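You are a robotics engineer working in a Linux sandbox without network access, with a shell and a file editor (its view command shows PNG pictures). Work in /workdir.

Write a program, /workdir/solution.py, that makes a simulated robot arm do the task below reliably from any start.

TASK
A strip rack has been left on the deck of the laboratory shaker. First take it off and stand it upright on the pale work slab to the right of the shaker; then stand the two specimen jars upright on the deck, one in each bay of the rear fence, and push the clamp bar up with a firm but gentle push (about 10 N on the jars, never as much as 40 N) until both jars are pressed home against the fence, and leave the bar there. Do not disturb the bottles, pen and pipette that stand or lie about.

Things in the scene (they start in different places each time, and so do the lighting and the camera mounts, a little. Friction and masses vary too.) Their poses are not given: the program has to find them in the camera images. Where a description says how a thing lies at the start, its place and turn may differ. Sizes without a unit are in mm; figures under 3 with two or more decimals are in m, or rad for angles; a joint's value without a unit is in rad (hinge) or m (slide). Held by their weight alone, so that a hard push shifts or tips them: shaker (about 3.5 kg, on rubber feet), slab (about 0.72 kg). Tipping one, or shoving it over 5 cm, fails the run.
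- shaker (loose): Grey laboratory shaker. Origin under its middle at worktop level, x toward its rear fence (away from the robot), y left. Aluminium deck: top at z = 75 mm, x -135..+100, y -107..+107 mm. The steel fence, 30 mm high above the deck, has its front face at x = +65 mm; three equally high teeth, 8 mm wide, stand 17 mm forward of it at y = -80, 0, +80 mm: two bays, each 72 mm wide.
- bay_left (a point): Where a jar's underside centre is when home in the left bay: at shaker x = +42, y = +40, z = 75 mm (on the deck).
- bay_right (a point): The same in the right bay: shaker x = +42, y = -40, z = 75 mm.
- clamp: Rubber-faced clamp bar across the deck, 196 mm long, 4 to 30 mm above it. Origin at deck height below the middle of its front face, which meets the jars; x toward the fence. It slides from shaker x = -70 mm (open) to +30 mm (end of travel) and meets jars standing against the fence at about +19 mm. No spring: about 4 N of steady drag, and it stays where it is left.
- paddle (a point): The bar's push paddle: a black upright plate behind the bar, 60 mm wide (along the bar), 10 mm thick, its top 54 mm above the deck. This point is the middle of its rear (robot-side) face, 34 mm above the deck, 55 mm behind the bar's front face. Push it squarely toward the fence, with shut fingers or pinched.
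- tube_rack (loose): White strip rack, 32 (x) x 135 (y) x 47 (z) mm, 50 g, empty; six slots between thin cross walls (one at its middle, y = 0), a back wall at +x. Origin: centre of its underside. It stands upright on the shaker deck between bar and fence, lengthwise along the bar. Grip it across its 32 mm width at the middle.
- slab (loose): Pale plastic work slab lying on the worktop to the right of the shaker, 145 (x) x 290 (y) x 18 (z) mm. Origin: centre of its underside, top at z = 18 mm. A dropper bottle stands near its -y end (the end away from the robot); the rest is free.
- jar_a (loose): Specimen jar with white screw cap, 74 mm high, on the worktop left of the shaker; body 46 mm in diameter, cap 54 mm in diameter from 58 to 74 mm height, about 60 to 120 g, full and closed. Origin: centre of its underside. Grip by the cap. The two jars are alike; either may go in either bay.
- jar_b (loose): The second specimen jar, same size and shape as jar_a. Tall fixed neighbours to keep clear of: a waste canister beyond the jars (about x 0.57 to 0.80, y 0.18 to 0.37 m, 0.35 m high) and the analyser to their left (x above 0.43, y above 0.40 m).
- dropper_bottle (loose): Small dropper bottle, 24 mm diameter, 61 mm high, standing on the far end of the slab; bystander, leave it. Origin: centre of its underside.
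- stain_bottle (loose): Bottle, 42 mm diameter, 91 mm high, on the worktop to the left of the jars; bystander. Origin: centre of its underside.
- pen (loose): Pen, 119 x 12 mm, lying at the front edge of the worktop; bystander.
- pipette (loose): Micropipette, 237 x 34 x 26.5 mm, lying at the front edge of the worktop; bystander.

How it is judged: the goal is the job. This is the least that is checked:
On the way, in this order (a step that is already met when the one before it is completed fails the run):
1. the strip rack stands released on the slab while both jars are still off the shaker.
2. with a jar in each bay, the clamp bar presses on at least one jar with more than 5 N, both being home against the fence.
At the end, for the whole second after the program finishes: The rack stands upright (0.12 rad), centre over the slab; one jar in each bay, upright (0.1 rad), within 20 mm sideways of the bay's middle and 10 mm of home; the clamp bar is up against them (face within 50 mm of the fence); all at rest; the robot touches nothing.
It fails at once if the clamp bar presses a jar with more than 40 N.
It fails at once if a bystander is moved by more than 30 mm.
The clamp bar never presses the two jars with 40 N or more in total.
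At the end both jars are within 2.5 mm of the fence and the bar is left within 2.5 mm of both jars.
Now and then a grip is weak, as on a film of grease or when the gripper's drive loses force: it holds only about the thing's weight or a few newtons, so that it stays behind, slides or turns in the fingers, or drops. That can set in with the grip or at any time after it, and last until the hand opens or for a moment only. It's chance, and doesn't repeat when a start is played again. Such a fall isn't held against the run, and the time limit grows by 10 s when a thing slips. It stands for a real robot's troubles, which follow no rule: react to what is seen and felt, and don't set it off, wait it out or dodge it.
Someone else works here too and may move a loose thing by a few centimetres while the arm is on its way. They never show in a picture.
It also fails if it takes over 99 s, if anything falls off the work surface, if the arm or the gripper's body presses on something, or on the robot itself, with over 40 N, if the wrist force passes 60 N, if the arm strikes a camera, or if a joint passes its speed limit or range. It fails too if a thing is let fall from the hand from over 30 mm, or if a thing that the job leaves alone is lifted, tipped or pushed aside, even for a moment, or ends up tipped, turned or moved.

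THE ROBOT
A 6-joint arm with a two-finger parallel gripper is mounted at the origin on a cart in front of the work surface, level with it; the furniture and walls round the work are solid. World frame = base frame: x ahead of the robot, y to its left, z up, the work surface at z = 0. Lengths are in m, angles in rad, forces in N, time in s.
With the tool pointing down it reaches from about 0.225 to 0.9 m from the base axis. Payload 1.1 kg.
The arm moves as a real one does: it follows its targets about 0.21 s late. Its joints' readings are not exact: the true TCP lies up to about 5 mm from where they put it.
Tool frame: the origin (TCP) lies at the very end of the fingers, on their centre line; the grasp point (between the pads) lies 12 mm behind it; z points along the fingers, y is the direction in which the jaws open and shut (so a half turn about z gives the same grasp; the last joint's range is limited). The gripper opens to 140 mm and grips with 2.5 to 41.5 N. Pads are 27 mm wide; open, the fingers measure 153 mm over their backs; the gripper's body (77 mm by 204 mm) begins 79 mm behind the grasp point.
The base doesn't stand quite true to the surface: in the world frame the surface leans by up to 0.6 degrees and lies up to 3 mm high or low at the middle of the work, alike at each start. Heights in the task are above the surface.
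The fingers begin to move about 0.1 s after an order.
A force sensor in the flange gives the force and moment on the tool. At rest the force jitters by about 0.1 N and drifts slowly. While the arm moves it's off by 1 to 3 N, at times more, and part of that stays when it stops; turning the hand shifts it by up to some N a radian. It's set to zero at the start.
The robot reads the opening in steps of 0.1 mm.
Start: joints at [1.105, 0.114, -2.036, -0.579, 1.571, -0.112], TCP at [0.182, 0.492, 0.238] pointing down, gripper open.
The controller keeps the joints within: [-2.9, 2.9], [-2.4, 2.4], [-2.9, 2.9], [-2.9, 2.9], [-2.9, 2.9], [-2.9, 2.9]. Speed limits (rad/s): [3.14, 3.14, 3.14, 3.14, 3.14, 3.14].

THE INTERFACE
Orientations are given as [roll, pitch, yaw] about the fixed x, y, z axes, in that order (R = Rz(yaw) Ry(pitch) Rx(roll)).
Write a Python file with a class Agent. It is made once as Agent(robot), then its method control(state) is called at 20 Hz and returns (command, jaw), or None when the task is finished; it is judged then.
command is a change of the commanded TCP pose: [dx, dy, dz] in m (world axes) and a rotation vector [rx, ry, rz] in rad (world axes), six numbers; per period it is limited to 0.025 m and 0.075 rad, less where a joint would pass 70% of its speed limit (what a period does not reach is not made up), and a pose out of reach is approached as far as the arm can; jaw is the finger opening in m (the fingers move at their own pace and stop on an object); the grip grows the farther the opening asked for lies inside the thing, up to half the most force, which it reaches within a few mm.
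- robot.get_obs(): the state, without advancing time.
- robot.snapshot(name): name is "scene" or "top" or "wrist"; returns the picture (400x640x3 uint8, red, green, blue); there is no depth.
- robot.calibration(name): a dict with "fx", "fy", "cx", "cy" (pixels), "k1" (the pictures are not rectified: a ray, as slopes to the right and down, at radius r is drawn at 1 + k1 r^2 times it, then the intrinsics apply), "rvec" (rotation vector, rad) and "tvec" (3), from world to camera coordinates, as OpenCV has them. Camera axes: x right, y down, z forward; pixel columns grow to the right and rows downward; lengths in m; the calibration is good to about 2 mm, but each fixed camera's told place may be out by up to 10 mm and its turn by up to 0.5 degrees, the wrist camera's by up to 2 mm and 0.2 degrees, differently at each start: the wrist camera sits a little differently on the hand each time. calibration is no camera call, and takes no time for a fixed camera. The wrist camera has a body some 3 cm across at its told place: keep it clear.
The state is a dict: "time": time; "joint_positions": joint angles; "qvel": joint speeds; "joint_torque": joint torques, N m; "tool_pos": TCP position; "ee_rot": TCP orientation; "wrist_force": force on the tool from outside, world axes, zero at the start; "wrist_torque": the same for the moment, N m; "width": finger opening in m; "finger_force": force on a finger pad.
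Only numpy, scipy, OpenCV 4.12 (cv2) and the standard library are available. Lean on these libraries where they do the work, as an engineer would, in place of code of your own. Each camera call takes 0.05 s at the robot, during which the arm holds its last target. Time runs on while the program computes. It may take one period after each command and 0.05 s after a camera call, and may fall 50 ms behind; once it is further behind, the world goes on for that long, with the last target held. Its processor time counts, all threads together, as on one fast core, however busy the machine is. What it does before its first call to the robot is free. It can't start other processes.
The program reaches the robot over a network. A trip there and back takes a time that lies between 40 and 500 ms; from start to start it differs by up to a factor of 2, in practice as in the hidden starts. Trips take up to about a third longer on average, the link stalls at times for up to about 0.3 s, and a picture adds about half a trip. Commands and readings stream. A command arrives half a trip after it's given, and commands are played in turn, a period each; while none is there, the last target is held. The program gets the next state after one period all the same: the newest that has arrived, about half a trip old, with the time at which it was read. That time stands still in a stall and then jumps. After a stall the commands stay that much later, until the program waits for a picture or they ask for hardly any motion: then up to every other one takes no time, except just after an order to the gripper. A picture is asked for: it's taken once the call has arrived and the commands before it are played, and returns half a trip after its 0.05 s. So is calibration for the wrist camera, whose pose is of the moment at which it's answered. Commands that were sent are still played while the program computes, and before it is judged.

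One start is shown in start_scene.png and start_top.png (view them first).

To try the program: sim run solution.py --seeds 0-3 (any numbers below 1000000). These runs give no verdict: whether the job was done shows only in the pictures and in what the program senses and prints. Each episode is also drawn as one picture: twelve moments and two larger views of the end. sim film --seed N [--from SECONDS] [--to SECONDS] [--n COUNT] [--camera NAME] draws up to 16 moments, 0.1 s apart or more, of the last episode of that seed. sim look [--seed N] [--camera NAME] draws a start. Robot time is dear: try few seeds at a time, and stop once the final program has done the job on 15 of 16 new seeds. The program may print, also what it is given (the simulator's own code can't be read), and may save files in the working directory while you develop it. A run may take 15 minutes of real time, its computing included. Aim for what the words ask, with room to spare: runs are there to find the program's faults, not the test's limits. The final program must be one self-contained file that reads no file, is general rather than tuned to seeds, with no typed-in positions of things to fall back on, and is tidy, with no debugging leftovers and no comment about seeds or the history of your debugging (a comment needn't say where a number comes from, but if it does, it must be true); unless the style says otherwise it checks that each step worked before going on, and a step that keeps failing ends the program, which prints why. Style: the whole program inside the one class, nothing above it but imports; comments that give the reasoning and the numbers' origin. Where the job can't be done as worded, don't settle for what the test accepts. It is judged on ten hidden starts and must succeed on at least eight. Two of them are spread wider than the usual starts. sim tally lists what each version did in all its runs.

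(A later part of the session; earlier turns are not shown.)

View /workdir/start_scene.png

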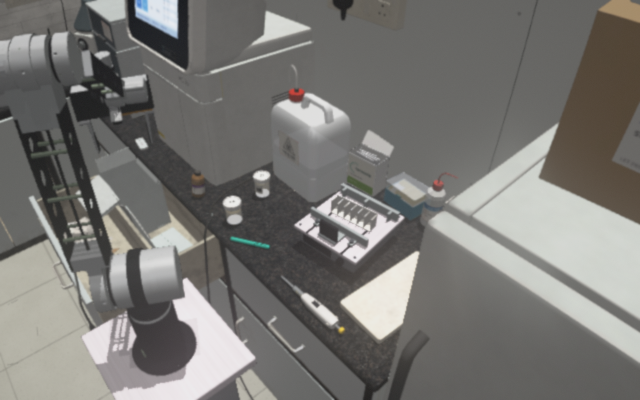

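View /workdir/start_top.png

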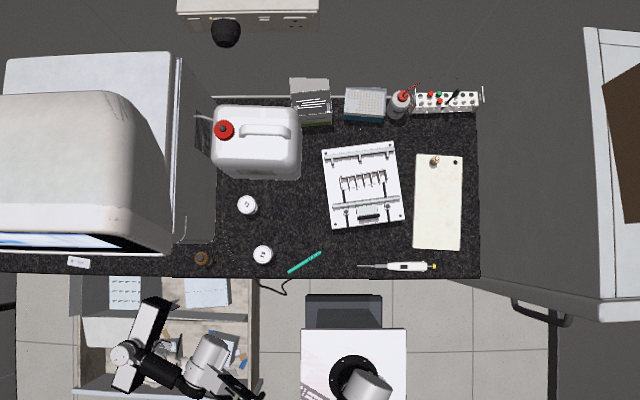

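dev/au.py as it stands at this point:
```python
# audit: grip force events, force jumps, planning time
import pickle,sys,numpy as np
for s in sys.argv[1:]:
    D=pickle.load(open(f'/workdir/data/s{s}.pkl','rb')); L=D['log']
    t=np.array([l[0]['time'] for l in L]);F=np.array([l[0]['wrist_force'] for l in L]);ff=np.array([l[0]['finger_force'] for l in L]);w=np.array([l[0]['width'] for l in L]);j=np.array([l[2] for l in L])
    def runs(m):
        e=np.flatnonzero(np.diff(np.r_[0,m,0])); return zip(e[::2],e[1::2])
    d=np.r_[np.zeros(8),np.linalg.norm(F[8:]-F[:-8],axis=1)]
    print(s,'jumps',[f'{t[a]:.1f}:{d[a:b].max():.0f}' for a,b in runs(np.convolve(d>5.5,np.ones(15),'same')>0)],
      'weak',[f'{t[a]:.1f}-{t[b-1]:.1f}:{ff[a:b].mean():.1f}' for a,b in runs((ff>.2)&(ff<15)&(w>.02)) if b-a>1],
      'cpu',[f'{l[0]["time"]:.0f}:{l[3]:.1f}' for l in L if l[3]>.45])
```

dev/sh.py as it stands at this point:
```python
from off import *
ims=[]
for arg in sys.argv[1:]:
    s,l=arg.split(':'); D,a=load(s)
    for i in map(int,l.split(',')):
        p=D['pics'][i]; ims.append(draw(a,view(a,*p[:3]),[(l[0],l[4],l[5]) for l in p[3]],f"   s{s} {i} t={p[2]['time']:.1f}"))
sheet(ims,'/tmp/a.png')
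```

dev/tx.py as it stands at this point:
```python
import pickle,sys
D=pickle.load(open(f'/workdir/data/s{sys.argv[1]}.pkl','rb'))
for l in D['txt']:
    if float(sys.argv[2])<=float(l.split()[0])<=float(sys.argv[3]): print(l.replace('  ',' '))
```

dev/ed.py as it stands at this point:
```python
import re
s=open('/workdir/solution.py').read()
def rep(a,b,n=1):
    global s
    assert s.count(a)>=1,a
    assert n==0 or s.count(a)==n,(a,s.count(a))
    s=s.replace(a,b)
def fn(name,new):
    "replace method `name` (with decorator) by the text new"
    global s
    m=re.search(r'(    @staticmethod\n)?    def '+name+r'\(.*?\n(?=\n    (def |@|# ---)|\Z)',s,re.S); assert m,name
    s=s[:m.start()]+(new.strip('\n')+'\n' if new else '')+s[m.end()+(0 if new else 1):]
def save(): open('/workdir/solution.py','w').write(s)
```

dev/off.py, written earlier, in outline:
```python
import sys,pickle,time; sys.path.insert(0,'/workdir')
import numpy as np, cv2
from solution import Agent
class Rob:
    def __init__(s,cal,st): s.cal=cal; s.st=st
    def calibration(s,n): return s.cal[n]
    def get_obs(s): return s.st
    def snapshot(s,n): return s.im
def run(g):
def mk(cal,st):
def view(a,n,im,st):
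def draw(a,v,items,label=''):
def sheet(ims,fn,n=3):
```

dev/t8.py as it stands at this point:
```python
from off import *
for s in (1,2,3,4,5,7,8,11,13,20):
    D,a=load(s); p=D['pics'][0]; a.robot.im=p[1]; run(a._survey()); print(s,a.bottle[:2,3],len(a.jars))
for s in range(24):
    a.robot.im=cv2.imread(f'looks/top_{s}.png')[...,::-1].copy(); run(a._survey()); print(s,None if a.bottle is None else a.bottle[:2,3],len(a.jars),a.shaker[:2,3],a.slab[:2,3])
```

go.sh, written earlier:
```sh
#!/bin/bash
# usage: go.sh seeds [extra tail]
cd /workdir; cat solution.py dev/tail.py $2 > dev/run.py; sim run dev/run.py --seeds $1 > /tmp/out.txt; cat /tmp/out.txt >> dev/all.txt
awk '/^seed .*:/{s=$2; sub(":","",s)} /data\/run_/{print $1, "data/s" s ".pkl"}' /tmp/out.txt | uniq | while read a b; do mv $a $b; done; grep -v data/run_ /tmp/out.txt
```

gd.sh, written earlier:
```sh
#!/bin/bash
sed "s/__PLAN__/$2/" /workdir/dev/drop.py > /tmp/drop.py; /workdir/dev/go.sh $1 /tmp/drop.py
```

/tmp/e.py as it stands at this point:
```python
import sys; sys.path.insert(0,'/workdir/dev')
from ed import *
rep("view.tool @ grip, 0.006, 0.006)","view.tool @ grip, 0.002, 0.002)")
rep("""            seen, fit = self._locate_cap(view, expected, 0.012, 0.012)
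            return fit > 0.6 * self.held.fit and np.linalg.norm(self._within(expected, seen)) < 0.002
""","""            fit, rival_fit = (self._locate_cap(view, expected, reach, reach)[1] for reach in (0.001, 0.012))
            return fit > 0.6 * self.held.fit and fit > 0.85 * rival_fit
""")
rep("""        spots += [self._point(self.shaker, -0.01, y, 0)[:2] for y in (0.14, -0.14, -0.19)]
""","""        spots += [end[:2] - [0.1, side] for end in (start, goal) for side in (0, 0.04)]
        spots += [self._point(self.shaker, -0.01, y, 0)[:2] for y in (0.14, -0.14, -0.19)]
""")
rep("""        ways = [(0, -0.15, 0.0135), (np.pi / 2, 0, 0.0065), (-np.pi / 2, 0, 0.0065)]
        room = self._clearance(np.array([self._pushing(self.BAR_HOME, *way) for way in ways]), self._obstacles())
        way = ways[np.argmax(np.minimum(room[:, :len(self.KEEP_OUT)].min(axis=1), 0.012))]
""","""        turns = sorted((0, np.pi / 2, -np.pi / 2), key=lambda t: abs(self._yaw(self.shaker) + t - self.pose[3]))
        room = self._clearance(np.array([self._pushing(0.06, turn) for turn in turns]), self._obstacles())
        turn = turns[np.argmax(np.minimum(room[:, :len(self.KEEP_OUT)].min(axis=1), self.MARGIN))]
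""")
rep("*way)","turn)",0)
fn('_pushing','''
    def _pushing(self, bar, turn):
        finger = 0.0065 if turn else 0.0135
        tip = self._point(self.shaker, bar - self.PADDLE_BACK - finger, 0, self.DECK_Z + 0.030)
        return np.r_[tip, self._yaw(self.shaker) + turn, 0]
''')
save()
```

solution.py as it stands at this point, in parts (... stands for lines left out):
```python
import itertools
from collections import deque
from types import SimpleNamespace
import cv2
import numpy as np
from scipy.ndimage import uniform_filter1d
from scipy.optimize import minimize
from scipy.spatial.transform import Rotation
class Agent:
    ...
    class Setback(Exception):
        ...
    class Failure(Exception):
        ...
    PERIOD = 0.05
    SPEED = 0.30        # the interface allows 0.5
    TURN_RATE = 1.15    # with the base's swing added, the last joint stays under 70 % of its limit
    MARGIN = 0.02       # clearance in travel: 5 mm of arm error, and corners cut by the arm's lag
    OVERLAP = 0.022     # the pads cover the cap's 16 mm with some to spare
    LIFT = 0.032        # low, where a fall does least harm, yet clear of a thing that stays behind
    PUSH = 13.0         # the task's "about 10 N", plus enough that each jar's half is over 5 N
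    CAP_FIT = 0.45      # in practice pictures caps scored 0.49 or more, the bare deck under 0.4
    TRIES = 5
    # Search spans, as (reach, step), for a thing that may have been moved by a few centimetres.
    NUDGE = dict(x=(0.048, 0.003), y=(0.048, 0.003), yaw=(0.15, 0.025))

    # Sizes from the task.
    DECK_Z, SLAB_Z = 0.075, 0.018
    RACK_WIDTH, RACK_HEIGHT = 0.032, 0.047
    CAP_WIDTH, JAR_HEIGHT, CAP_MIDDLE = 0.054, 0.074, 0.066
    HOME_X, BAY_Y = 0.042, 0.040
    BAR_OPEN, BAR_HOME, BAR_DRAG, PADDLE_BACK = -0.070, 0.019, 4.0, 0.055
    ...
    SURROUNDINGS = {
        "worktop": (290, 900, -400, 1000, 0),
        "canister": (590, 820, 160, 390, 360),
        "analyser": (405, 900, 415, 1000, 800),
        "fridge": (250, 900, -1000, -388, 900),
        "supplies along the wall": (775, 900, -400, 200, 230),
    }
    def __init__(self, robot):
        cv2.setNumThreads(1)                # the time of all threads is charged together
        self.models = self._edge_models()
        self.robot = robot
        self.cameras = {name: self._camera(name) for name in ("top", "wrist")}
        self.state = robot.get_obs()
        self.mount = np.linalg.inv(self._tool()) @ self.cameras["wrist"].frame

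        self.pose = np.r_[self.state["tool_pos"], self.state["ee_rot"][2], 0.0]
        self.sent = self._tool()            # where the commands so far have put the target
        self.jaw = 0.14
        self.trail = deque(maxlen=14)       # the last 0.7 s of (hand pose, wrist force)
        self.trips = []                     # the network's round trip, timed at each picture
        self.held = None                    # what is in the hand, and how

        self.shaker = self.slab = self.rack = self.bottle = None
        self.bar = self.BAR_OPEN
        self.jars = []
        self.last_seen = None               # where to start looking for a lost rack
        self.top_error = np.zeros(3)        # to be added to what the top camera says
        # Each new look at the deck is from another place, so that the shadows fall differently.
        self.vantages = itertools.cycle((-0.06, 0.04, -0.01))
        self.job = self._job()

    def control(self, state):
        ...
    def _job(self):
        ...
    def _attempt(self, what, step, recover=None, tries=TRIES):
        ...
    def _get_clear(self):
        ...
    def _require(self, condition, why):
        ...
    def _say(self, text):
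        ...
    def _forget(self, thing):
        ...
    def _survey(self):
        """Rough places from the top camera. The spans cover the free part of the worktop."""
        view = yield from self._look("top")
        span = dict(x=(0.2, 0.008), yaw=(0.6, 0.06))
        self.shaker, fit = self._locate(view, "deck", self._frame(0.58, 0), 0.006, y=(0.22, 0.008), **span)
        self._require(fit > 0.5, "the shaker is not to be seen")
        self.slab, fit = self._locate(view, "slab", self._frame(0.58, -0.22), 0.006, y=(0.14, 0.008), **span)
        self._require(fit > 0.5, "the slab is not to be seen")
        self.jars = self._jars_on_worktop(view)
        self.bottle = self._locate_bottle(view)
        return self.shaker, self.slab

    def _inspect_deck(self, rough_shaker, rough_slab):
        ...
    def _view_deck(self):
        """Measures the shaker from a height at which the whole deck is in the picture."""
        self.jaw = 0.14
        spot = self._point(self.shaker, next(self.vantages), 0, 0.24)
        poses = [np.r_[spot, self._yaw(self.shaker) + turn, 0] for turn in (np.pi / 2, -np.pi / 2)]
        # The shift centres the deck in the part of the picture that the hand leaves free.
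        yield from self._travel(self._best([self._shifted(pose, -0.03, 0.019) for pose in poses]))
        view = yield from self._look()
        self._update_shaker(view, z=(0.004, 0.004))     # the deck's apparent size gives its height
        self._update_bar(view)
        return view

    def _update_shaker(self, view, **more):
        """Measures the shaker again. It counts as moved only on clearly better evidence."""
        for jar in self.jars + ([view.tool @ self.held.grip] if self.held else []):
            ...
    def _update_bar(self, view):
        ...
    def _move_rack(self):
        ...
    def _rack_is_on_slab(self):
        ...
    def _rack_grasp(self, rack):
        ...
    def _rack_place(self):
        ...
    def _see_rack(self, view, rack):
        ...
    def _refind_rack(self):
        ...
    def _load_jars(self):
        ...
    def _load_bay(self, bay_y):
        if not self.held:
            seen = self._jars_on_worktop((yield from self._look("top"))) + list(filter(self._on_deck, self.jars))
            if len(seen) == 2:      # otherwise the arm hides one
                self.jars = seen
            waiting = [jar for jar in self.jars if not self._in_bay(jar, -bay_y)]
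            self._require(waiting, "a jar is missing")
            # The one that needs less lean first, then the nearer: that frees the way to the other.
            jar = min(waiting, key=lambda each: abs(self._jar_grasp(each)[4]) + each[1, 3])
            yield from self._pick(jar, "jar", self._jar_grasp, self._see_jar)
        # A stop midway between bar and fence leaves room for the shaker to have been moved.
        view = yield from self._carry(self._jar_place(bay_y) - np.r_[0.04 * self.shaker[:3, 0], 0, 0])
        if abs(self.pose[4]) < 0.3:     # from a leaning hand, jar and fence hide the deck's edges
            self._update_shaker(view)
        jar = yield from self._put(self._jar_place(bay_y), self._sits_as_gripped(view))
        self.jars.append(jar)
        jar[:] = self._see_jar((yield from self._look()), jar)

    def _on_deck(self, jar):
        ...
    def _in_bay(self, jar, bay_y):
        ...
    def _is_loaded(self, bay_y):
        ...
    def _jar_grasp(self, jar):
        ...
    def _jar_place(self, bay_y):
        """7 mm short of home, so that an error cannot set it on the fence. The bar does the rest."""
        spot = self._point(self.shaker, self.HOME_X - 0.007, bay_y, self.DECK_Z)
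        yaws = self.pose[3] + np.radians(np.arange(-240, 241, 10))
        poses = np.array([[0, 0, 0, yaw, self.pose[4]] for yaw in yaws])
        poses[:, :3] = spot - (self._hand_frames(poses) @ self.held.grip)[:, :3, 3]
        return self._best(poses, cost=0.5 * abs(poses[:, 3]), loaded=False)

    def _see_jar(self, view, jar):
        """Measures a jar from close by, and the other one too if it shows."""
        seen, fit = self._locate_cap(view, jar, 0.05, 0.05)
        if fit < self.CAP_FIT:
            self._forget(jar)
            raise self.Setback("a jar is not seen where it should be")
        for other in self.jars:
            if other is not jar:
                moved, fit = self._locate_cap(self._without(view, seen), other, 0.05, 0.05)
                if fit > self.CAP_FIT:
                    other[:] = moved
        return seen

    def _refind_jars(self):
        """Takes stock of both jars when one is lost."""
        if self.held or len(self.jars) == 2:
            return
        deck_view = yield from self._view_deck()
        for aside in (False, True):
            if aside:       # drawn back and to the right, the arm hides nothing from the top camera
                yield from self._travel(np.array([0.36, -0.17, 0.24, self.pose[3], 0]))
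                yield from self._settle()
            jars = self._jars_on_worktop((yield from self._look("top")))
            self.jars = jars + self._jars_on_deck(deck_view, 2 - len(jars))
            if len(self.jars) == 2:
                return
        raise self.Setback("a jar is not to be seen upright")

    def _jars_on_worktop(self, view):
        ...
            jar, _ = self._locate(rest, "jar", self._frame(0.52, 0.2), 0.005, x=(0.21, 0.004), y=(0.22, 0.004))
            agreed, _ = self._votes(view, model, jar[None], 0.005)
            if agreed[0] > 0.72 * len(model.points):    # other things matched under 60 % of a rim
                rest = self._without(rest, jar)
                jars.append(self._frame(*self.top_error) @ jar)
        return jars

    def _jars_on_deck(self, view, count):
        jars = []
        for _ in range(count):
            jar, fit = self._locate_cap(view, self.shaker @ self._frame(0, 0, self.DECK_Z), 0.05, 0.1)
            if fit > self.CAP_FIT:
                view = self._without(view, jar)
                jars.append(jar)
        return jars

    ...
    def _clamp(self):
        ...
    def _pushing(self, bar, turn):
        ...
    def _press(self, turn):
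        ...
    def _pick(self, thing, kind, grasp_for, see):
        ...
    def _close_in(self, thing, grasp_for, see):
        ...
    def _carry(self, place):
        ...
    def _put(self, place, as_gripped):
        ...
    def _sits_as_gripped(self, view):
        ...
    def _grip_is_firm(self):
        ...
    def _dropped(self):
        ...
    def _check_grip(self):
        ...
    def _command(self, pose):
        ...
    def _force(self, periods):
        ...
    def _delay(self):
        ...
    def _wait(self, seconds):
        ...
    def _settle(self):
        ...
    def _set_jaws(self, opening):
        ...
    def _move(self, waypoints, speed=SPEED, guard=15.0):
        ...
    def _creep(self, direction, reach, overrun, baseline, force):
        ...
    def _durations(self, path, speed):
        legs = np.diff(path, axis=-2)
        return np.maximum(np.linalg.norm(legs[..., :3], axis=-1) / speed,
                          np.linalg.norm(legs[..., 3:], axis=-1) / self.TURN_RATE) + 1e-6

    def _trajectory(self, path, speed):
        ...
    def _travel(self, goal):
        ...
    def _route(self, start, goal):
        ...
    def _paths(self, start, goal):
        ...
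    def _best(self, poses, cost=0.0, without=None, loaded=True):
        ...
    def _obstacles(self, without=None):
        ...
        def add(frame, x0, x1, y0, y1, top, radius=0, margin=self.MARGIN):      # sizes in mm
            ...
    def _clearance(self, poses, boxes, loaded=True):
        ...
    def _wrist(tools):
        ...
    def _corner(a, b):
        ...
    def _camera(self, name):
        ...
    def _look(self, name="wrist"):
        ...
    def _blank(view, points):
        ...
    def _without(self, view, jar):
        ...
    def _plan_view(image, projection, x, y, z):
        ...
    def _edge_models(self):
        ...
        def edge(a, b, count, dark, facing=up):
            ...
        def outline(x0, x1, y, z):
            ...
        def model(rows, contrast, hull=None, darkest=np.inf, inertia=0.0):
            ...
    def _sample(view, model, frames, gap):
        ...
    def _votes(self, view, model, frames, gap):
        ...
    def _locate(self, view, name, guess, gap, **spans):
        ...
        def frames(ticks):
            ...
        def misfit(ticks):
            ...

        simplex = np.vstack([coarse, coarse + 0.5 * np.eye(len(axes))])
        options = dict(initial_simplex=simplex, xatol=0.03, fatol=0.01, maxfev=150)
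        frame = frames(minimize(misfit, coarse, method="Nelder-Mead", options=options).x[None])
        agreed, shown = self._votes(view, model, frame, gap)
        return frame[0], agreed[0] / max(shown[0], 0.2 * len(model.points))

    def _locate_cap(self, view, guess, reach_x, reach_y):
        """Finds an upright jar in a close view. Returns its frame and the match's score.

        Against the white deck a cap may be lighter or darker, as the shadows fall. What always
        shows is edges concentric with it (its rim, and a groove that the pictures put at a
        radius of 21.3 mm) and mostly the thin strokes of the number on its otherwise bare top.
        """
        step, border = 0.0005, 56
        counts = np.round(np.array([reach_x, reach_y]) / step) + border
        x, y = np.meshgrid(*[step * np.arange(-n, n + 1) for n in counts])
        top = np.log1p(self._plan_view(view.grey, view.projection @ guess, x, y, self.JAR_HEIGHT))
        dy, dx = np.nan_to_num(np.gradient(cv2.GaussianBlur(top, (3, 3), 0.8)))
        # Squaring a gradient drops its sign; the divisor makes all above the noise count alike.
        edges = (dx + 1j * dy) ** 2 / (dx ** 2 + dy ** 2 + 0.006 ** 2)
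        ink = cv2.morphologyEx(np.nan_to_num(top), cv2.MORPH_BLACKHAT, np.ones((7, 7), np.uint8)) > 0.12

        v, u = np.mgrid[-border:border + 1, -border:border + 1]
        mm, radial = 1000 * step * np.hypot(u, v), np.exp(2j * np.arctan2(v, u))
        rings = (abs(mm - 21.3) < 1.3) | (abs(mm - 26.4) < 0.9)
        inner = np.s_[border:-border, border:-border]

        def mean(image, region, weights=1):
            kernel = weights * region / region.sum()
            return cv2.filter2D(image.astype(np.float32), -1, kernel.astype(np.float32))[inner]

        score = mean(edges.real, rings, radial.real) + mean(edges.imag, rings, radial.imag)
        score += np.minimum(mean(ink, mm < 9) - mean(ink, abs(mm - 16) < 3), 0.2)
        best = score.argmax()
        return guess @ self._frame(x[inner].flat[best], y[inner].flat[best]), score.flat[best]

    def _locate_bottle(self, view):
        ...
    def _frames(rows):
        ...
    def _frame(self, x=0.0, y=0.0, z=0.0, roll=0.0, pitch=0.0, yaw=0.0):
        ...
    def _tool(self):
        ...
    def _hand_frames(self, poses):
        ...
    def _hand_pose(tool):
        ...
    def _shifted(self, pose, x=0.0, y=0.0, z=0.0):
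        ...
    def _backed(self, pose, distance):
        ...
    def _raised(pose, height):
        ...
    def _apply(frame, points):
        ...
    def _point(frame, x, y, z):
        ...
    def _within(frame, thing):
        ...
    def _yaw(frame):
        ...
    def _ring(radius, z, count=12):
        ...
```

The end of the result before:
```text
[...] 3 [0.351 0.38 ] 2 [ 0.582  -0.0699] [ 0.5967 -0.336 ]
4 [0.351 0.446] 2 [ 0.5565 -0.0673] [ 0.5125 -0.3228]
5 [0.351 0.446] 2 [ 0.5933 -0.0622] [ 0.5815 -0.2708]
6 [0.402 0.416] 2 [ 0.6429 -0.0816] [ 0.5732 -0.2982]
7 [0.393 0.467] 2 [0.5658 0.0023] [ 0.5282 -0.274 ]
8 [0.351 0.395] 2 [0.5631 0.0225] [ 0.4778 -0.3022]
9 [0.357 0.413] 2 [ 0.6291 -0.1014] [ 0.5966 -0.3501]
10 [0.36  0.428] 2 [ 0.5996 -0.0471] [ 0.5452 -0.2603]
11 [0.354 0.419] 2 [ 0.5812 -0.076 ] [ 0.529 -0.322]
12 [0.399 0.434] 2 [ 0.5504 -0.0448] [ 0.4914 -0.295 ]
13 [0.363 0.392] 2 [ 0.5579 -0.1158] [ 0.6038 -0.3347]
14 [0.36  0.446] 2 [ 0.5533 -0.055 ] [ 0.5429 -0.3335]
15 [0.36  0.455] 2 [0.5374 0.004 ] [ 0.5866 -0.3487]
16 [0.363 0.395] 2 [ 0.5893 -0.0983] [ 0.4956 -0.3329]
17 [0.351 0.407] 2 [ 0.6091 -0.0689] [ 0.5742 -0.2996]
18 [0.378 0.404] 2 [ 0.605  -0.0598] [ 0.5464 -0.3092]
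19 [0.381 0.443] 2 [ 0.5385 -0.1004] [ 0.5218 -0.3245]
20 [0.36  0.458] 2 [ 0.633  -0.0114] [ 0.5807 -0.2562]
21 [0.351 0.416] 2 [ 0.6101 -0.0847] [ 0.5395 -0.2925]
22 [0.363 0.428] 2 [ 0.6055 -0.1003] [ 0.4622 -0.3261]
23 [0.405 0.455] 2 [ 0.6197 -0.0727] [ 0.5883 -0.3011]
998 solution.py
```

```bash
cd /workdir; dev/go.sh 7 && ! grep -q Traceback /tmp/out.txt && dev/go.sh 6,9,14,18; python3 dev/au.py 7 6 9 14 18; python3 - <<'E'
import pickle,numpy as np
for s in (7,6,9,14,18):
    D=pickle.load(open(f'data/s{s}.pkl','rb'))
    print(s,' | '.join(' '.join(f'{l[0][0]}{l[5]*100:.0f}' for l in p[3]) for p in D['pics'][1:]))
    ff=np.array([l[0]['finger_force'] for l in D['log'] if l[0]['width']<.003]); print('   push by pads',2*(ff.max()-np.median(ff[ff>1])))
E
```

```text
seed 7: ran (58.4 s, 2.23 s of it while the program computed)
  peaks (forces smoothed over 0.04 s; joint_speed as a share of its limit): {'wrist_N': 24.05, 'joint_speed': 0.54}
  printed:
    [ 16.6 s] the rack stands on the slab
    [ 31.1 s] a jar stands in the right bay
    [ 45.2 s] a jar stands in the left bay
    [ 56.9 s] pressed with 13.4 N; gaps seen: 2.0 mm at the fence, 0.3 mm at the bar
    [ 56.9 s] job done
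seed 7 drawn, picture: /workdir/pics/film_22_7.png
1 run
seed 6: ran (60.13 s, 2.46 s of it while the program computed)
  peaks (forces smoothed over 0.04 s; joint_speed as a share of its limit): {'wrist_N': 21.26, 'joint_speed': 0.46}
  printed:
    [ 17.2 s] the rack stands on the slab
    [ 32.4 s] a jar stands in the right bay
    [ 46.7 s] a jar stands in the left bay
    [ 58.6 s] pressed with 13.0 N; gaps seen: -0.5 mm at the fence, -0.6 mm at the bar
    [ 58.6 s] job done
seed 9: ran (64.7 s, 3.05 s of it while the program computed)
  peaks (forces smoothed over 0.04 s; joint_speed as a share of its limit): {'wrist_N': 9.46, 'joint_speed': 0.46}; upsets: ['jar_a was moved 22 mm at 19.6 s']
  printed:
    [ 17.2 s] the rack stands on the slab
    [ 32.4 s] a jar stands in the right bay
    [ 35.5 s] loading the jars: a jar is not seen where it should be
    [ 42.4 s] loading the jars: a jar is not seen where it should be
    [ 49.0 s] loading the jars: a jar is not seen where it should be
    [ 55.4 s] loading the jars: a jar is not seen where it should be
    [ 62.4 s] loading the jars: a jar is not seen where it should be
    [ 63.3 s] giving up: loading the jars failed 5 times
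seed 14: ran (61.73 s, 2.04 s of it while the program computed)
  peaks (forces smoothed over 0.04 s; joint_speed as a share of its limit): {'wrist_N': 23.37, 'joint_speed': 0.69}
  printed:
    [ 17.4 s] the rack stands on the slab
    [ 32.8 s] a jar stands in the right bay
    [ 48.3 s] a jar stands in the left bay
    [ 60.2 s] pressed with 13.7 N; gaps seen: -0.5 mm at the fence, 0.2 mm at the bar
    [ 60.2 s] job done
seed 18: ran (57.1 s, 2.17 s of it while the program computed)
  peaks (forces smoothed over 0.04 s; joint_speed as a share of its limit): {'wrist_N': 24.17, 'joint_speed': 0.31}; upsets: ['jar_a was moved 35 mm at 18.4 s']
  printed:
    [ 16.2 s] the rack stands on the slab
    [ 30.6 s] a jar stands in the right bay
    [ 44.6 s] a jar stands in the left bay
    [ 55.6 s] pressed with 13.5 N; gaps seen: 0.5 mm at the fence, -0.1 mm at the bar
    [ 55.6 s] job done
seed 6 drawn, picture: /workdir/pics/film_26_6.png
seed 9 drawn, picture: /workdir/pics/film_26_9.png
seed 14 drawn, picture: /workdir/pics/film_26_14.png
seed 18 drawn, picture: /workdir/pics/film_26_18.png
4 run
7 jumps ['14.1:12', '28.6:10', '42.7:9', '48.5:7', '52.6:7', '54.6:25'] weak [] cpu []
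6 jumps ['1.2:6', '14.5:12', '44.3:9', '50.1:7', '54.3:8', '56.3:22'] weak [] cpu []
9 jumps ['14.9:11', '30.1:8'] weak [] cpu []
14 jumps ['14.8:13', '30.3:8', '45.9:9', '51.8:7', '55.8:8', '57.9:24'] weak [] cpu []
18 jumps ['13.9:14', '28.3:8', '42.3:9', '47.8:7', '51.4:8', '53.3:25'] weak [] cpu []
7 d93 d93 p64 r44 r73 | r75 r76 | r59 | r62 | s94 r58 | r44 r46 | j100 j100 | j89 j84 | j51 | j51 j51 | d100 d100 j48 j51 | j73 j0 | j100 j57 | j85 j0 | j46 | j49 j49 | d96 d96 j50 j50 | j72 j20 | d93 d93 p100 | d100 d100 p98 j83 j74
   push by pads 13.689657337163226
6 d100 d100 p100 r99 r43 | r58 r64 | r70 | r80 | s95 r78 | r70 r71 | j100 j100 | j89 j82 | j55 | j54 j54 | d96 d96 j56 j56 | j84 j3 | j100 j53 | j54 j0 | j37 | j37 j37 | d71 d72 j57 j57 | j86 j84 | d82 d82 p99 | d89 d89 p99 j87 j87
   push by pads 12.971750834438254
9 d43 d97 p89 r91 r27 | r69 r68 | r74 | r80 | s100 r81 | r54 r56 | j100 j100 | j100 j94 | j54 | j54 j54 | d100 d100 j55 j55 | j89 j0 | j100 j58 | j40 | d88 d88 p68 | j100 j59 j81 | j100 j59 | j40 | d90 d90 p55 | j100 j82 j81 | j100 j83 | j40 | d98 d98 p83 | j100 j59 j77 | j100 j59 | j40 | d89 d88 p68 | j100 j59 j80 | j100 j59 | j40
Traceback (most recent call last):
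  File "<stdin>", line 5, in <module>
ValueError: zero-size array to reduction operation maximum which has no identity
```

```bash
cd /workdir; cp data/s9.pkl data/s9a.pkl; python3 dev/sh.py 9:14,20,6 6:14,15 7:6,20,2 1:6; python3 dev/tx.py 9 32 36; python3 dev/tx.py 7 10 17; python3 dev/tx.py 7 45 57;  python3 - <<'E'
import pickle,numpy as np
for s in (14,5,1):
    D=pickle.load(open(f'data/s{s}.pkl','rb')); q=np.array([l[0]['qvel'] for l in D['log']]); i=abs(q).max(1).argmax(); print(s,D['log'][i][0]['time'],q[i].round(2),D['log'][i][1].round(2))
for s in (1,2,4,5,6,7,8,9,13,14,18):
    D=pickle.load(open(f'data/s{s}.pkl','rb')); L=D['log']; o=[]
    for i in range(1,len(L)):
        if L[i-1][2]<L[i-1][0]['width']-.005 and L[i][2]>L[i][0]['width']+.01 and L[i][0]['finger_force']>10:
            j=i
            while L[j][0]['finger_force']>1:j-=1
            o.append(round(1000*(L[i][0]['tool_pos'][2]-L[j+3][0]['tool_pos'][2]),1))
    p=D['pics'][6][3][0] if D['pics'][6][3] else None
    print(s,'set-down minus pick height',np.array(o), (1000*(np.linalg.inv(p[1])@p[4])[:3,3]).round(1),round(p[5],2))
E
```

View /tmp/a.png

```text
32.4 pic12 CAP50 fit 0.89 at [671.1 -98.4 71.9] d [ 0.5 -1.  0. ]
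32.4 pic12 CAP50 fit 0.00 at [385.2 212.5 -3.1] d [-50. -50.  0.]
32.4 ** a jar stands in the right bay
32.7 pic13 jar fit 1.00 at [448.5 270.1  0. ] rpy [0. 0. 0.] d [-71.5 70.1  0. ] cpu 0.03
32.7 pic13 jar fit 0.58 at [699.4 405.9  0. ] rpy [0. 0. 0.] d [179.4 205.9  0. ] cpu 0.03
32.7  move [ 0.585 -0.043 0.191 0.  -0.  ] [ 0.5  0.012 0.191 0.  -0.  ] [ 0.467 0.138 0.15  0.  -0.  ] [ 0.435 0.265 0.109 0.  -0.  ]
35.5 pic14 CAP50 fit 0.40 at [436.9 262.7 -3.1] d [ 2. -2. 0.]
35.5 ** loading the jars: a jar is not seen where it should be
35.8  move [0.435 0.265 0.169 0.  0.  ]
10.0 pic4 rack fit 0.62 at [539.4  8.3 104.8] rpy [-0.001 -0.  -2.766] d [ 0. -0. 1.] cpu 0.00
10.0  move [0.539 0.008 0.129 1.946 0.  ] [ 0.578 -0.184 0.129 1.24  0.  ] [ 0.539 -0.226 0.1  1.031 0.  ] [ 0.499 -0.268 0.072 0.822 0.  ]
12.3 pic5 slab fit 0.94 at [ 517.6 -266.2  -3.1] rpy [0.  0.  0.033] d [-2.3 1.9 0. ] cpu 0.04
12.3 pic5 rack fit 0.58 at [ 500.3 -268.6  48.7] rpy [0.  0.001 2.393] d [-0.  0.  1.3] cpu 0.00
12.3  move [ 0.497 -0.266 0.072 0.819 0.  ] [ 0.497 -0.266 0.046 0.819 0.  ]
15.1  move [ 0.497 -0.266 0.107 0.819 0.  ]
16.6 pic6 rack fit 0.44 at [ 496.3 -266.  14.9] rpy [0. 0. 2.4] d [-1.4 0.8 0. ] cpu 0.01
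16.6 pic6 rack fit 0.46 at [ 481.9 -283.4  14.9] rpy [0.  0.  2.529] d [-15.7 -16.6  0. ] cpu 0.07
16.6 ** the rack stands on the slab
16.9 pic7 jar fit 1.00 at [434.5 183.7  0. ] rpy [0. 0. 0.] d [-85.5 -16.3  0. ] cpu 0.03
16.9 pic7 jar fit 1.00 at [402.3 302.6  0. ] rpy [0. 0. 0.] d [-117.7 102.6  0. ] cpu 0.03
16.9  move [ 0.48 -0.155 0.133 0.819 0.  ] [ 0.463 -0.043 0.159 0.819 0.  ] [0.446 0.069 0.134 0.41 0.  ] [ 0.429 0.181 0.109 0.  -0.  ]
45.2 pic18 CAP50 fit 0.72 at [585.5 49.2 71.9] d [ 4.1 -1.8 0. ]
45.2 pic18 CAP50 fit 0.20 at [594.3 -22.9 71.9] d [-1.  5.5 0. ]
45.2 ** a jar stands in the left bay
45.2  move [ 0.557 0.04  0.192 1.598 -0.  ] [ 0.531 0.029 0.192 1.624 -0.  ] [ 0.472 0.005 0.177 1.687 -0.  ] [ 0.413 -0.02  0.162 1.749 0.  ]
47.0 pic19 deck fit 0.93 at [554.  6.5 -3.1] rpy [0.  0.  0.177] d [0.1 1.1 0. ] cpu 0.00
47.0 pic19 deck fit 0.93 at [553.8  6.5 -3.1] rpy [0.  0.  0.176] d [-0.2 1.1 0. ] cpu 0.04
47.0 pic19 paddle fit 1.00 at [484.8 -5.8 71.9] rpy [0.  0.  0.177] d [-49.6 -8.9  0. ] cpu 0.00
47.0  move [ 0.412 -0.019 0.152 1.748 0.  ] [ 0.412 -0.019 0.102 1.748 0.  ]
48.1  move [ 0.502 -0.003 0.102 1.748 0.  ]
50.3  move [ 0.509 -0.001 0.102 1.748 0.  ]
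54.5  move [ 0.502 -0.003 0.102 1.748 -0.  ]
55.0  move [ 0.502 -0.003 0.182 1.748 -0.  ]
55.6  move [ 0.517 -0.   0.189 1.748 -0.  ] [ 0.532 0.003 0.197 1.748 -0.  ] [0.544 0.005 0.197 1.748 0.  ] [0.544 0.005 0.197 1.748 0.  ]
56.9 pic20 deck fit 1.00 at [554.2  5.4 -3.1] rpy [0.  0.  0.177] d [ 0.1 -1.1 0. ] cpu 0.01
56.9 pic20 deck fit 1.00 at [554.2  5.5 -3.1] rpy [0.  0.  0.178] d [ 0.2 -1.1 0. ] cpu 0.04
56.9 pic20 paddle fit 0.98 at [573.5  8.9 71.9] rpy [0.  0.  0.177] d [39. 7. 0.] cpu 0.00
56.9 pic20 CAP50 fit 0.83 at [589.7 50.9 71.9] d [35.6 45.5 0. ]
56.9 pic20 CAP50 fit 0.74 at [600.1 -24.  71.9] d [ 45.9 -29.4  0. ]
56.9 ** pressed with 13.4 N; gaps seen: 2.0 mm at the fence, 0.3 mm at the bar
56.9 ** job done
14 41.65 [-0.5  -0.23  0.74  2.17  0.07 -1.82] [ 0.55  0.03  0.16  1.65 -0.73]
5 43.975 [-0.15 -1.   -0.1   2.03 -0.03 -0.16] [ 0.46 -0.03  0.16 -0.08 -0.18]
1 18.0667 [ 0.72 -0.12 -0.16 -0.03  0.    1.95] [0.39 0.09 0.11 0.01 0.  ]
1 set-down minus pick height [-54.5  77.2  79.6] [ 0.9 -3.9  0. ] 0.66
2 set-down minus pick height [-55.5  77.7  78. ] [ 0. -0.  0.] 0.69
4 set-down minus pick height [-55.1   0.1] [ 1.  -1.4  0. ] 0.76
5 set-down minus pick height [-55.3  77.7  78.2] [-0.2 -1.9  0. ] 0.77
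6 set-down minus pick height [-55.6  78.7  77.4] [ 2.4 -0.8  0. ] 0.7
7 set-down minus pick height [-54.9  76.9  77.4] [1.6 0.3 0. ] 0.44
8 set-down minus pick height [-54.7  77.6  76.9] [ 1.3 -0.1  0. ] 0.89
9 set-down minus pick height [-55.4  77.2] [ 2.  -0.5  0. ] 0.54
13 set-down minus pick height [-55.7  79.2  77.4] [-0.9 -1.   0. ] 0.56
14 set-down minus pick height [-55.   77.5  78. ] [ 1.3 -2.   0. ] 0.77
18 set-down minus pick height [-55.3  78.   78.2] [1.6 0.2 0. ] 0.77
```

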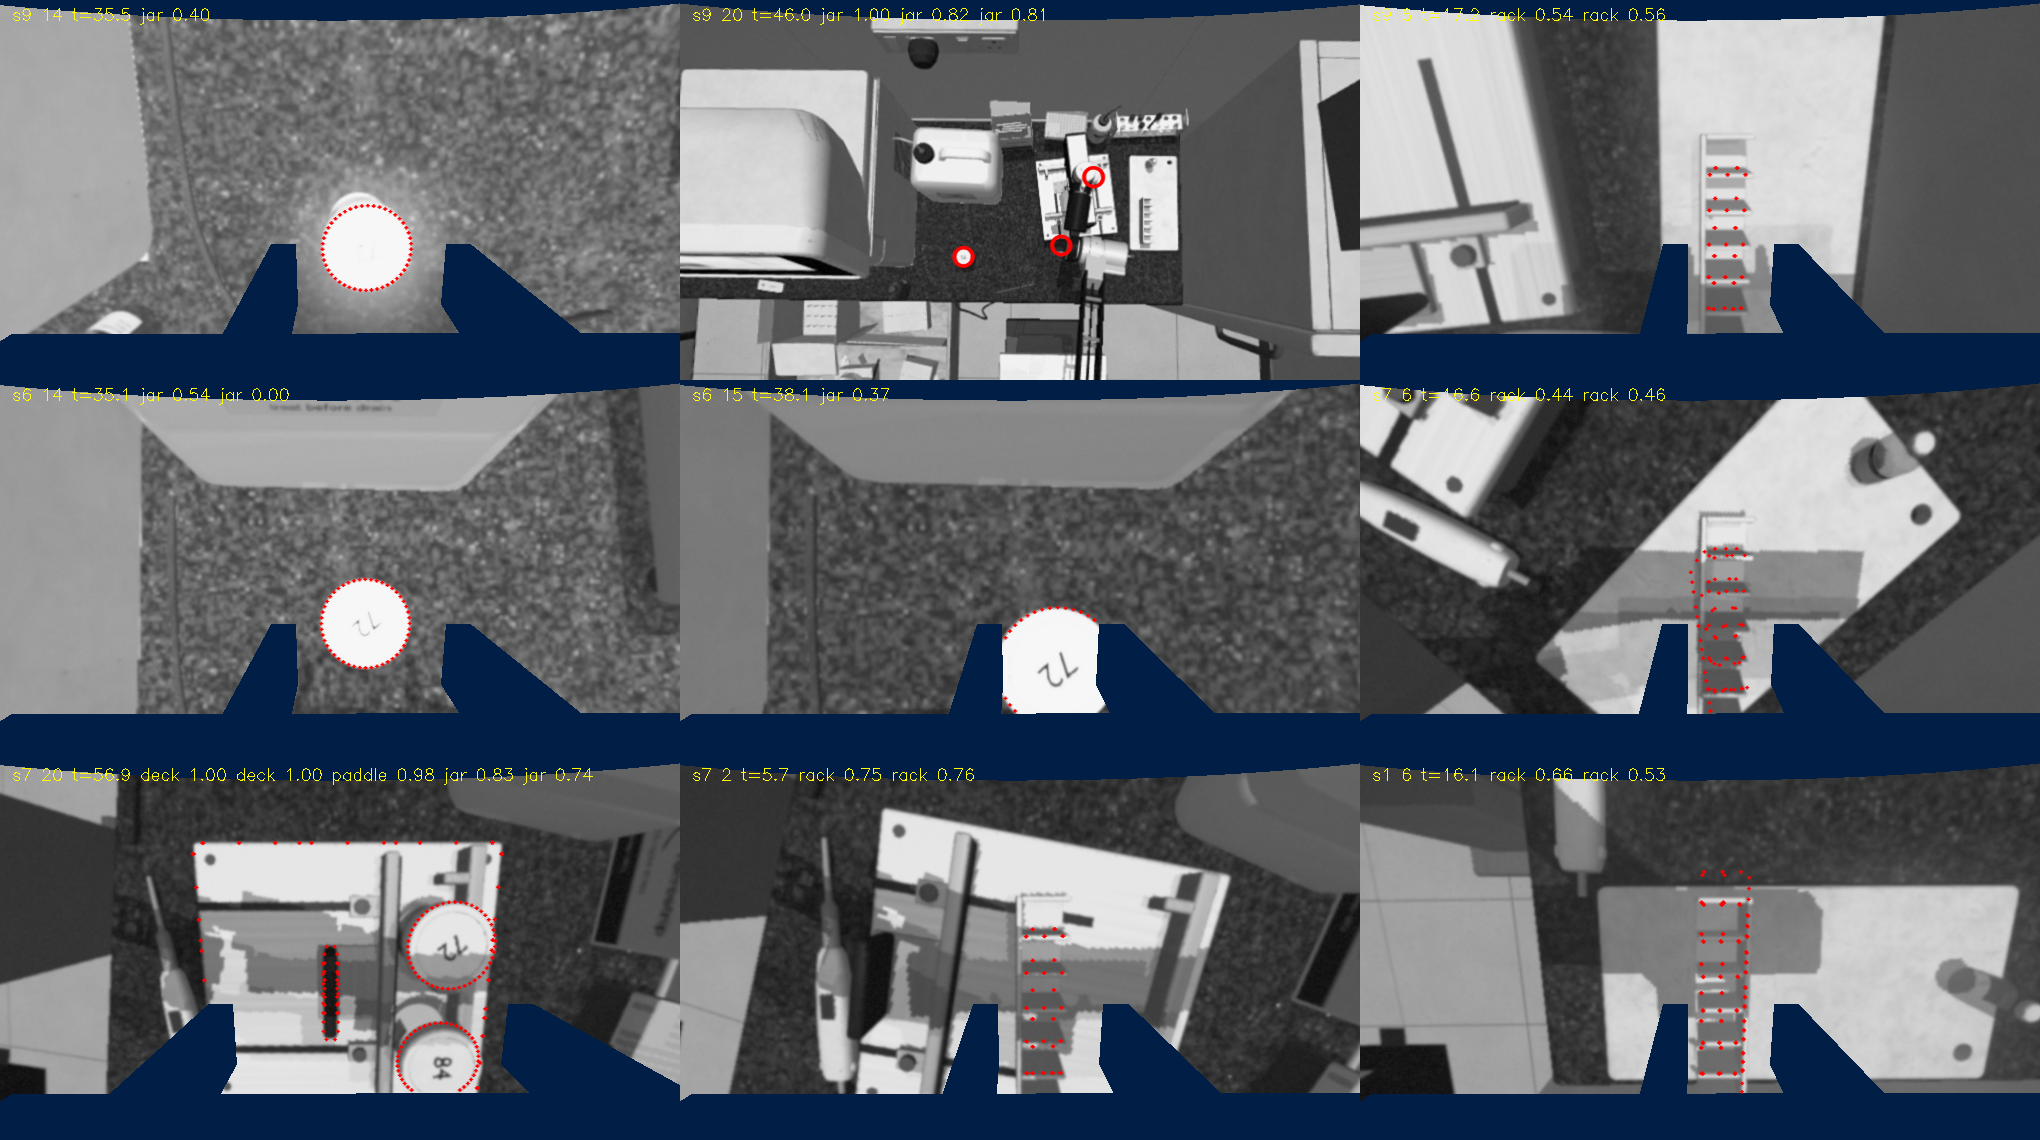

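```bash
cd /workdir; cat > /tmp/e.py <<'E'
import sys; sys.path.insert(0,'/workdir/dev')
from ed import *
fn('_see_jar','''
    def _see_jar(self, view, jar):
        """Measures a jar from close by, and the other one too if it shows."""
        seen = self._jar_near(view, jar)
        if seen is None:
            self._forget(jar)
            raise self.Setback("a jar is not seen where it should be")
        for other in self.jars:
            if other is not jar and (moved := self._jar_near(self._without(view, seen), other)) is not None:
                other[:] = moved
        return seen

    def _jar_near(self, view, guess):
        """The upright jar within 50 mm of a guess, or None."""
        if not self._on_deck(guess):
            # Over the dark worktop the camera may overexpose a cap, leaving only its outline.
            jar, fit = self._locate_disc(view, guess, 0.0015, x=(0.05, 0.0015), y=(0.05, 0.0015))
            if fit > self.DISC_FIT:
                return jar
        jar, fit = self._locate_cap(view, guess, 0.05, 0.05)
        return jar if fit > self.CAP_FIT else None
''')
rep('''    def _locate_cap(self''','''    def _locate_disc(self, view, guess, gap, **spans):
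        """Finds a cap as a white disc on dark. Returns the jar's frame and the share of its rim seen."""
        jar, _ = self._locate(view, "jar", guess, gap, **spans)
        agreed, _ = self._votes(view, self.models["jar"], jar[None], gap)
        return jar, agreed[0] / len(self.models["jar"].points)

    def _locate_cap(self''')
fn('_jars_on_worktop','''
    def _jars_on_worktop(self, view, count):
        """Up to `count` jars that the top camera sees beside the shaker, the best match first."""
        deck = np.array(list(itertools.product((-0.14, 0.105), (-0.112, 0.112), (self.DECK_Z,))))
        self._blank(view, self._apply(self.shaker, deck) - self.top_error)
        jars = []
        for _ in range(count):
            jar, fit = self._locate_disc(view, self._frame(0.52, 0.2), 0.005, x=(0.21, 0.004), y=(0.22, 0.004))
            if fit > self.DISC_FIT:
                view = self._without(view, jar)
                jars.append(self._frame(*self.top_error) @ jar)
        return jars
''')
rep("self._jars_on_worktop(view)","self._jars_on_worktop(view, 2)")
rep("""            seen = self._jars_on_worktop((yield from self._look("top"))) + list(filter(self._on_deck, self.jars))
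""","""            seen = list(filter(self._on_deck, self.jars))
            seen += self._jars_on_worktop((yield from self._look("top")), 2 - len(seen))
""")
rep("        deck_view = yield from self._view_deck()\n","        on_deck = self._jars_on_deck((yield from self._view_deck()))\n")
rep("""            jars = self._jars_on_worktop((yield from self._look("top")))
            self.jars = jars + self._jars_on_deck(deck_view, 2 - len(jars))
""","""            self.jars = on_deck + self._jars_on_worktop((yield from self._look("top")), 2 - len(on_deck))
""")
rep("""    def _jars_on_deck(self, view, count):
        jars = []
        for _ in range(count):""","""    def _jars_on_deck(self, view):
        jars = []
        for _ in range(2):""")
rep("    CAP_FIT = 0.45      # in practice pictures caps scored 0.49 or more, the bare deck under 0.4\n",
"    CAP_FIT = 0.45      # in sample pictures caps on the deck scored over 0.55, the bare deck under 0.4\n    DISC_FIT = 0.7      # a cap on the worktop shows nearly all its rim, less where a neighbour hides it\n")
a=s.index("        self.jaw = 0.14\n        yield from self._travel(np.r_[self._point(self.shaker, -0.01")
import ed
a=ed.s.index("        self.jaw = 0.14\n        yield from self._travel(np.r_[self._point(self.shaker, -0.01"); b=ed.s.index("    def _pushing")
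ed.s=ed.s[:a]+'''        self.jaw = 0.14
        yield from self._travel(self._shifted(np.r_[self._point(self.shaker, 0.02, 0, 0.2), self.pose[3], 0], -0.03))
        view = yield from self._look()
        self._update_shaker(view)
        self._update_bar(view)
        jars = self._jars_on_deck(view)
        self._require(all(any(self._in_bay(jar, y) for jar in jars) for y in (-self.BAY_Y, self.BAY_Y)),
                      "a jar is not seen in its bay")
        # With a jar between bar and fence, its two gaps add up to what the bar is short of home.
        gap = 1000 * (self.BAR_HOME - self.bar)
        self._require(gap < 2.5, f"the bar is {gap:.1f} mm short of home")
        self._say(f"both jars pressed home with {push:.1f} N; the bar is seen within {abs(gap):.1f} mm of home")

'''+ed.s[b:]
rep("""        legs = np.diff(path, axis=-2)
""",'''        """Seconds for each leg. Leaning swings the fourth joint up to twice as fast, so it is slower."""
        legs = np.diff(path, axis=-2) * [1, 1, 1, 1, 1.8]
''')
rep("""            fit, rival_fit = (self._locate_cap(view, expected, reach, reach)[1] for reach in (0.001, 0.012))
            return fit > 0.6 * self.held.fit and fit > 0.85 * rival_fit
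""","""            fit, rival_fit = (self._locate_cap(view, expected, reach, reach)[1] for reach in (0.001, 0.012))
            return fit > 0.6 * self.held.fit and fit > rival_fit - 0.07
""")
save()
E
python3 /tmp/e.py; cat > dev/t9.py <<'E'
from off import *
for s in ('9a',6,7,14,18,13,8,5,2,4):
    D,a=load(s); o=[]
    for i,p in enumerate(D['pics']):
        if p[0]!='wrist' or not p[3] or p[3][0][0]!='jar': continue
        n,g,_,r,f,q=p[3][0]
        if r[0]==.05 and g[2,3]<.03:
            v=view(a,*p[:3]); j,fit=a._locate_disc(v,g,.0015,x=(.05,.0015),y=(.05,.0015)); o.append(f'disc {fit:.2f}/cap {q:.2f} d{1000*np.linalg.norm((j-f)[:3,3]):.1f}')
        if r[0]==.002:   # in hand, as taken and with the cap burnt out
            for gain in (1,4):
                v=view(a,p[0],np.minimum(p[1].astype('f4')*gain,250).astype('u1'),p[2]); j,f0=a._locate_cap(v,g,.002,.002); o.append(f'held {f0:.2f}/{a._locate_cap(v,j,.012,.012)[1]:.2f}')
    print(s,' | '.join(o))
E
OPENBLAS_NUM_THREADS=1 python3 dev/t9.py; python3 dev/t8.py | awk '{print $0}' | grep -vc '\] 2'
```

```text
9a disc 1.00/cap 1.00 d0.2 | held 0.54/0.54 | held 0.01/0.02 | disc 0.78/cap 0.40 d0.3 | disc 0.78/cap 0.40 d0.8 | disc 0.78/cap 0.40 d0.8 | disc 0.79/cap 0.40 d0.6 | disc 0.78/cap 0.40 d0.5
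6 disc 1.00/cap 0.89 d0.6 | held 0.55/0.55 | held 0.05/0.07 | disc 1.00/cap 0.54 d0.1 | held 0.37/0.37 | held 0.01/0.03
7 disc 0.99/cap 0.89 d0.2 | held 0.51/0.51 | held 0.23/0.24 | disc 1.00/cap 0.85 d0.2 | held 0.46/0.46 | held 0.00/0.03
14 disc 0.88/cap 0.87 d0.5 | held 0.48/0.48 | held 0.00/0.00 | disc 0.95/cap 0.81 d1.0 | held 0.59/0.59 | held 0.00/0.01
18 disc 0.91/cap 0.88 d0.3 | held 0.50/0.50 | held 0.17/0.17 | disc 0.99/cap 0.70 d0.4 | held 0.49/0.49 | held 0.03/0.05
13 disc 0.97/cap 0.71 d0.2 | disc 1.00/cap 0.50 d0.0
8 disc 0.95/cap 0.96 d0.2 | disc 0.96/cap 0.95 d0.4 | disc 0.76/cap 0.85 d0.7
5 disc 1.00/cap 0.96 d0.3 | disc 1.00/cap 0.63 d0.3
2 disc 1.00/cap 0.93 d0.4 | disc 1.00/cap 0.86 d0.3 | disc 1.00/cap 0.87 d0.3 | disc 0.95/cap 0.77 d0.7
4 disc 1.00/cap 0.95 d0.7 | held 0.49/0.49 | held 0.00/0.02 | held 0.53/0.53 | held 0.03/0.03 | disc 0.97/cap 0.93 d0.7 | held 0.53/0.53 | held 0.00/0.03
0
```

```bash
cd /workdir; cat > /tmp/e.py <<'E'
import sys; sys.path.insert(0,'/workdir/dev')
from ed import *
rep("self._locate_disc(view, guess, 0.0015,","self._locate_disc(view, guess, 0.0025,"); rep("DISC_FIT = 0.7 ","DISC_FIT = 0.65")
rep("fit > 0.6 * self.held.fit and","fit > self.held.fit - 0.2 and")
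save()
E
python3 /tmp/e.py; sed -i 's/_locate_disc(v,g,.0015/_locate_disc(v,g,.0025/' dev/t9.py; python3 dev/t9.py | grep -o 'disc [^|]*' | sort | sed -n '1,6p'; dev/go.sh 9; dev/gd.sh 10 "{1:1.6,2:0.3}"
```

```text
disc 0.63/cap 0.85 d0.7
disc 0.82/cap 0.87 d0.6 
disc 0.85/cap 0.40 d0.4 
disc 0.85/cap 0.40 d0.7
disc 0.85/cap 0.40 d0.8 
disc 0.85/cap 0.40 d0.8 
seed 9: ran (60.57 s, 2.39 s of it while the program computed)
  peaks (forces smoothed over 0.04 s; joint_speed as a share of its limit): {'wrist_N': 22.8, 'joint_speed': 0.46}; upsets: ['jar_a was moved 22 mm at 19.6 s']
  printed:
    [ 17.2 s] the rack stands on the slab
    [ 31.9 s] a jar stands in the right bay
    [ 47.1 s] a jar stands in the left bay
    [ 59.1 s] both jars pressed home with 13.2 N; the bar is seen within 0.9 mm of home
    [ 59.1 s] job done
seed 9 drawn, picture: /workdir/pics/film_27_9.png
1 run
seed 10: ran (55.7 s, 3.54 s of it while the program computed)
  peaks (forces smoothed over 0.04 s; joint_speed as a share of its limit): {'wrist_N': 1.38, 'joint_speed': 0.54}
  printed:
    test drop at 12.4 [ 0.5167 -0.2601  0.0704  0.7842  0.0001]
    [ 13.4 s] moving the rack: it slipped from the fingers
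    [ 15.8 s] the rack stands on the slab
    test drop at 25.0 [0.3785 0.2444 0.0932 0.     0.    ]
    [ 25.6 s] loading the jars: it slipped from the fingers
    [ 32.5 s] loading the jars: a jar is not seen where it should be
    [ 39.3 s] loading the jars: a jar is not seen where it should be
    [ 46.4 s] loading the jars: a jar is not seen where it should be
    [ 53.4 s] loading the jars: a jar is not seen where it should be
    [ 54.2 s] giving up: loading the jars failed 5 times
seed 10 drawn, picture: /workdir/pics/film_28_10.png
1 run
```

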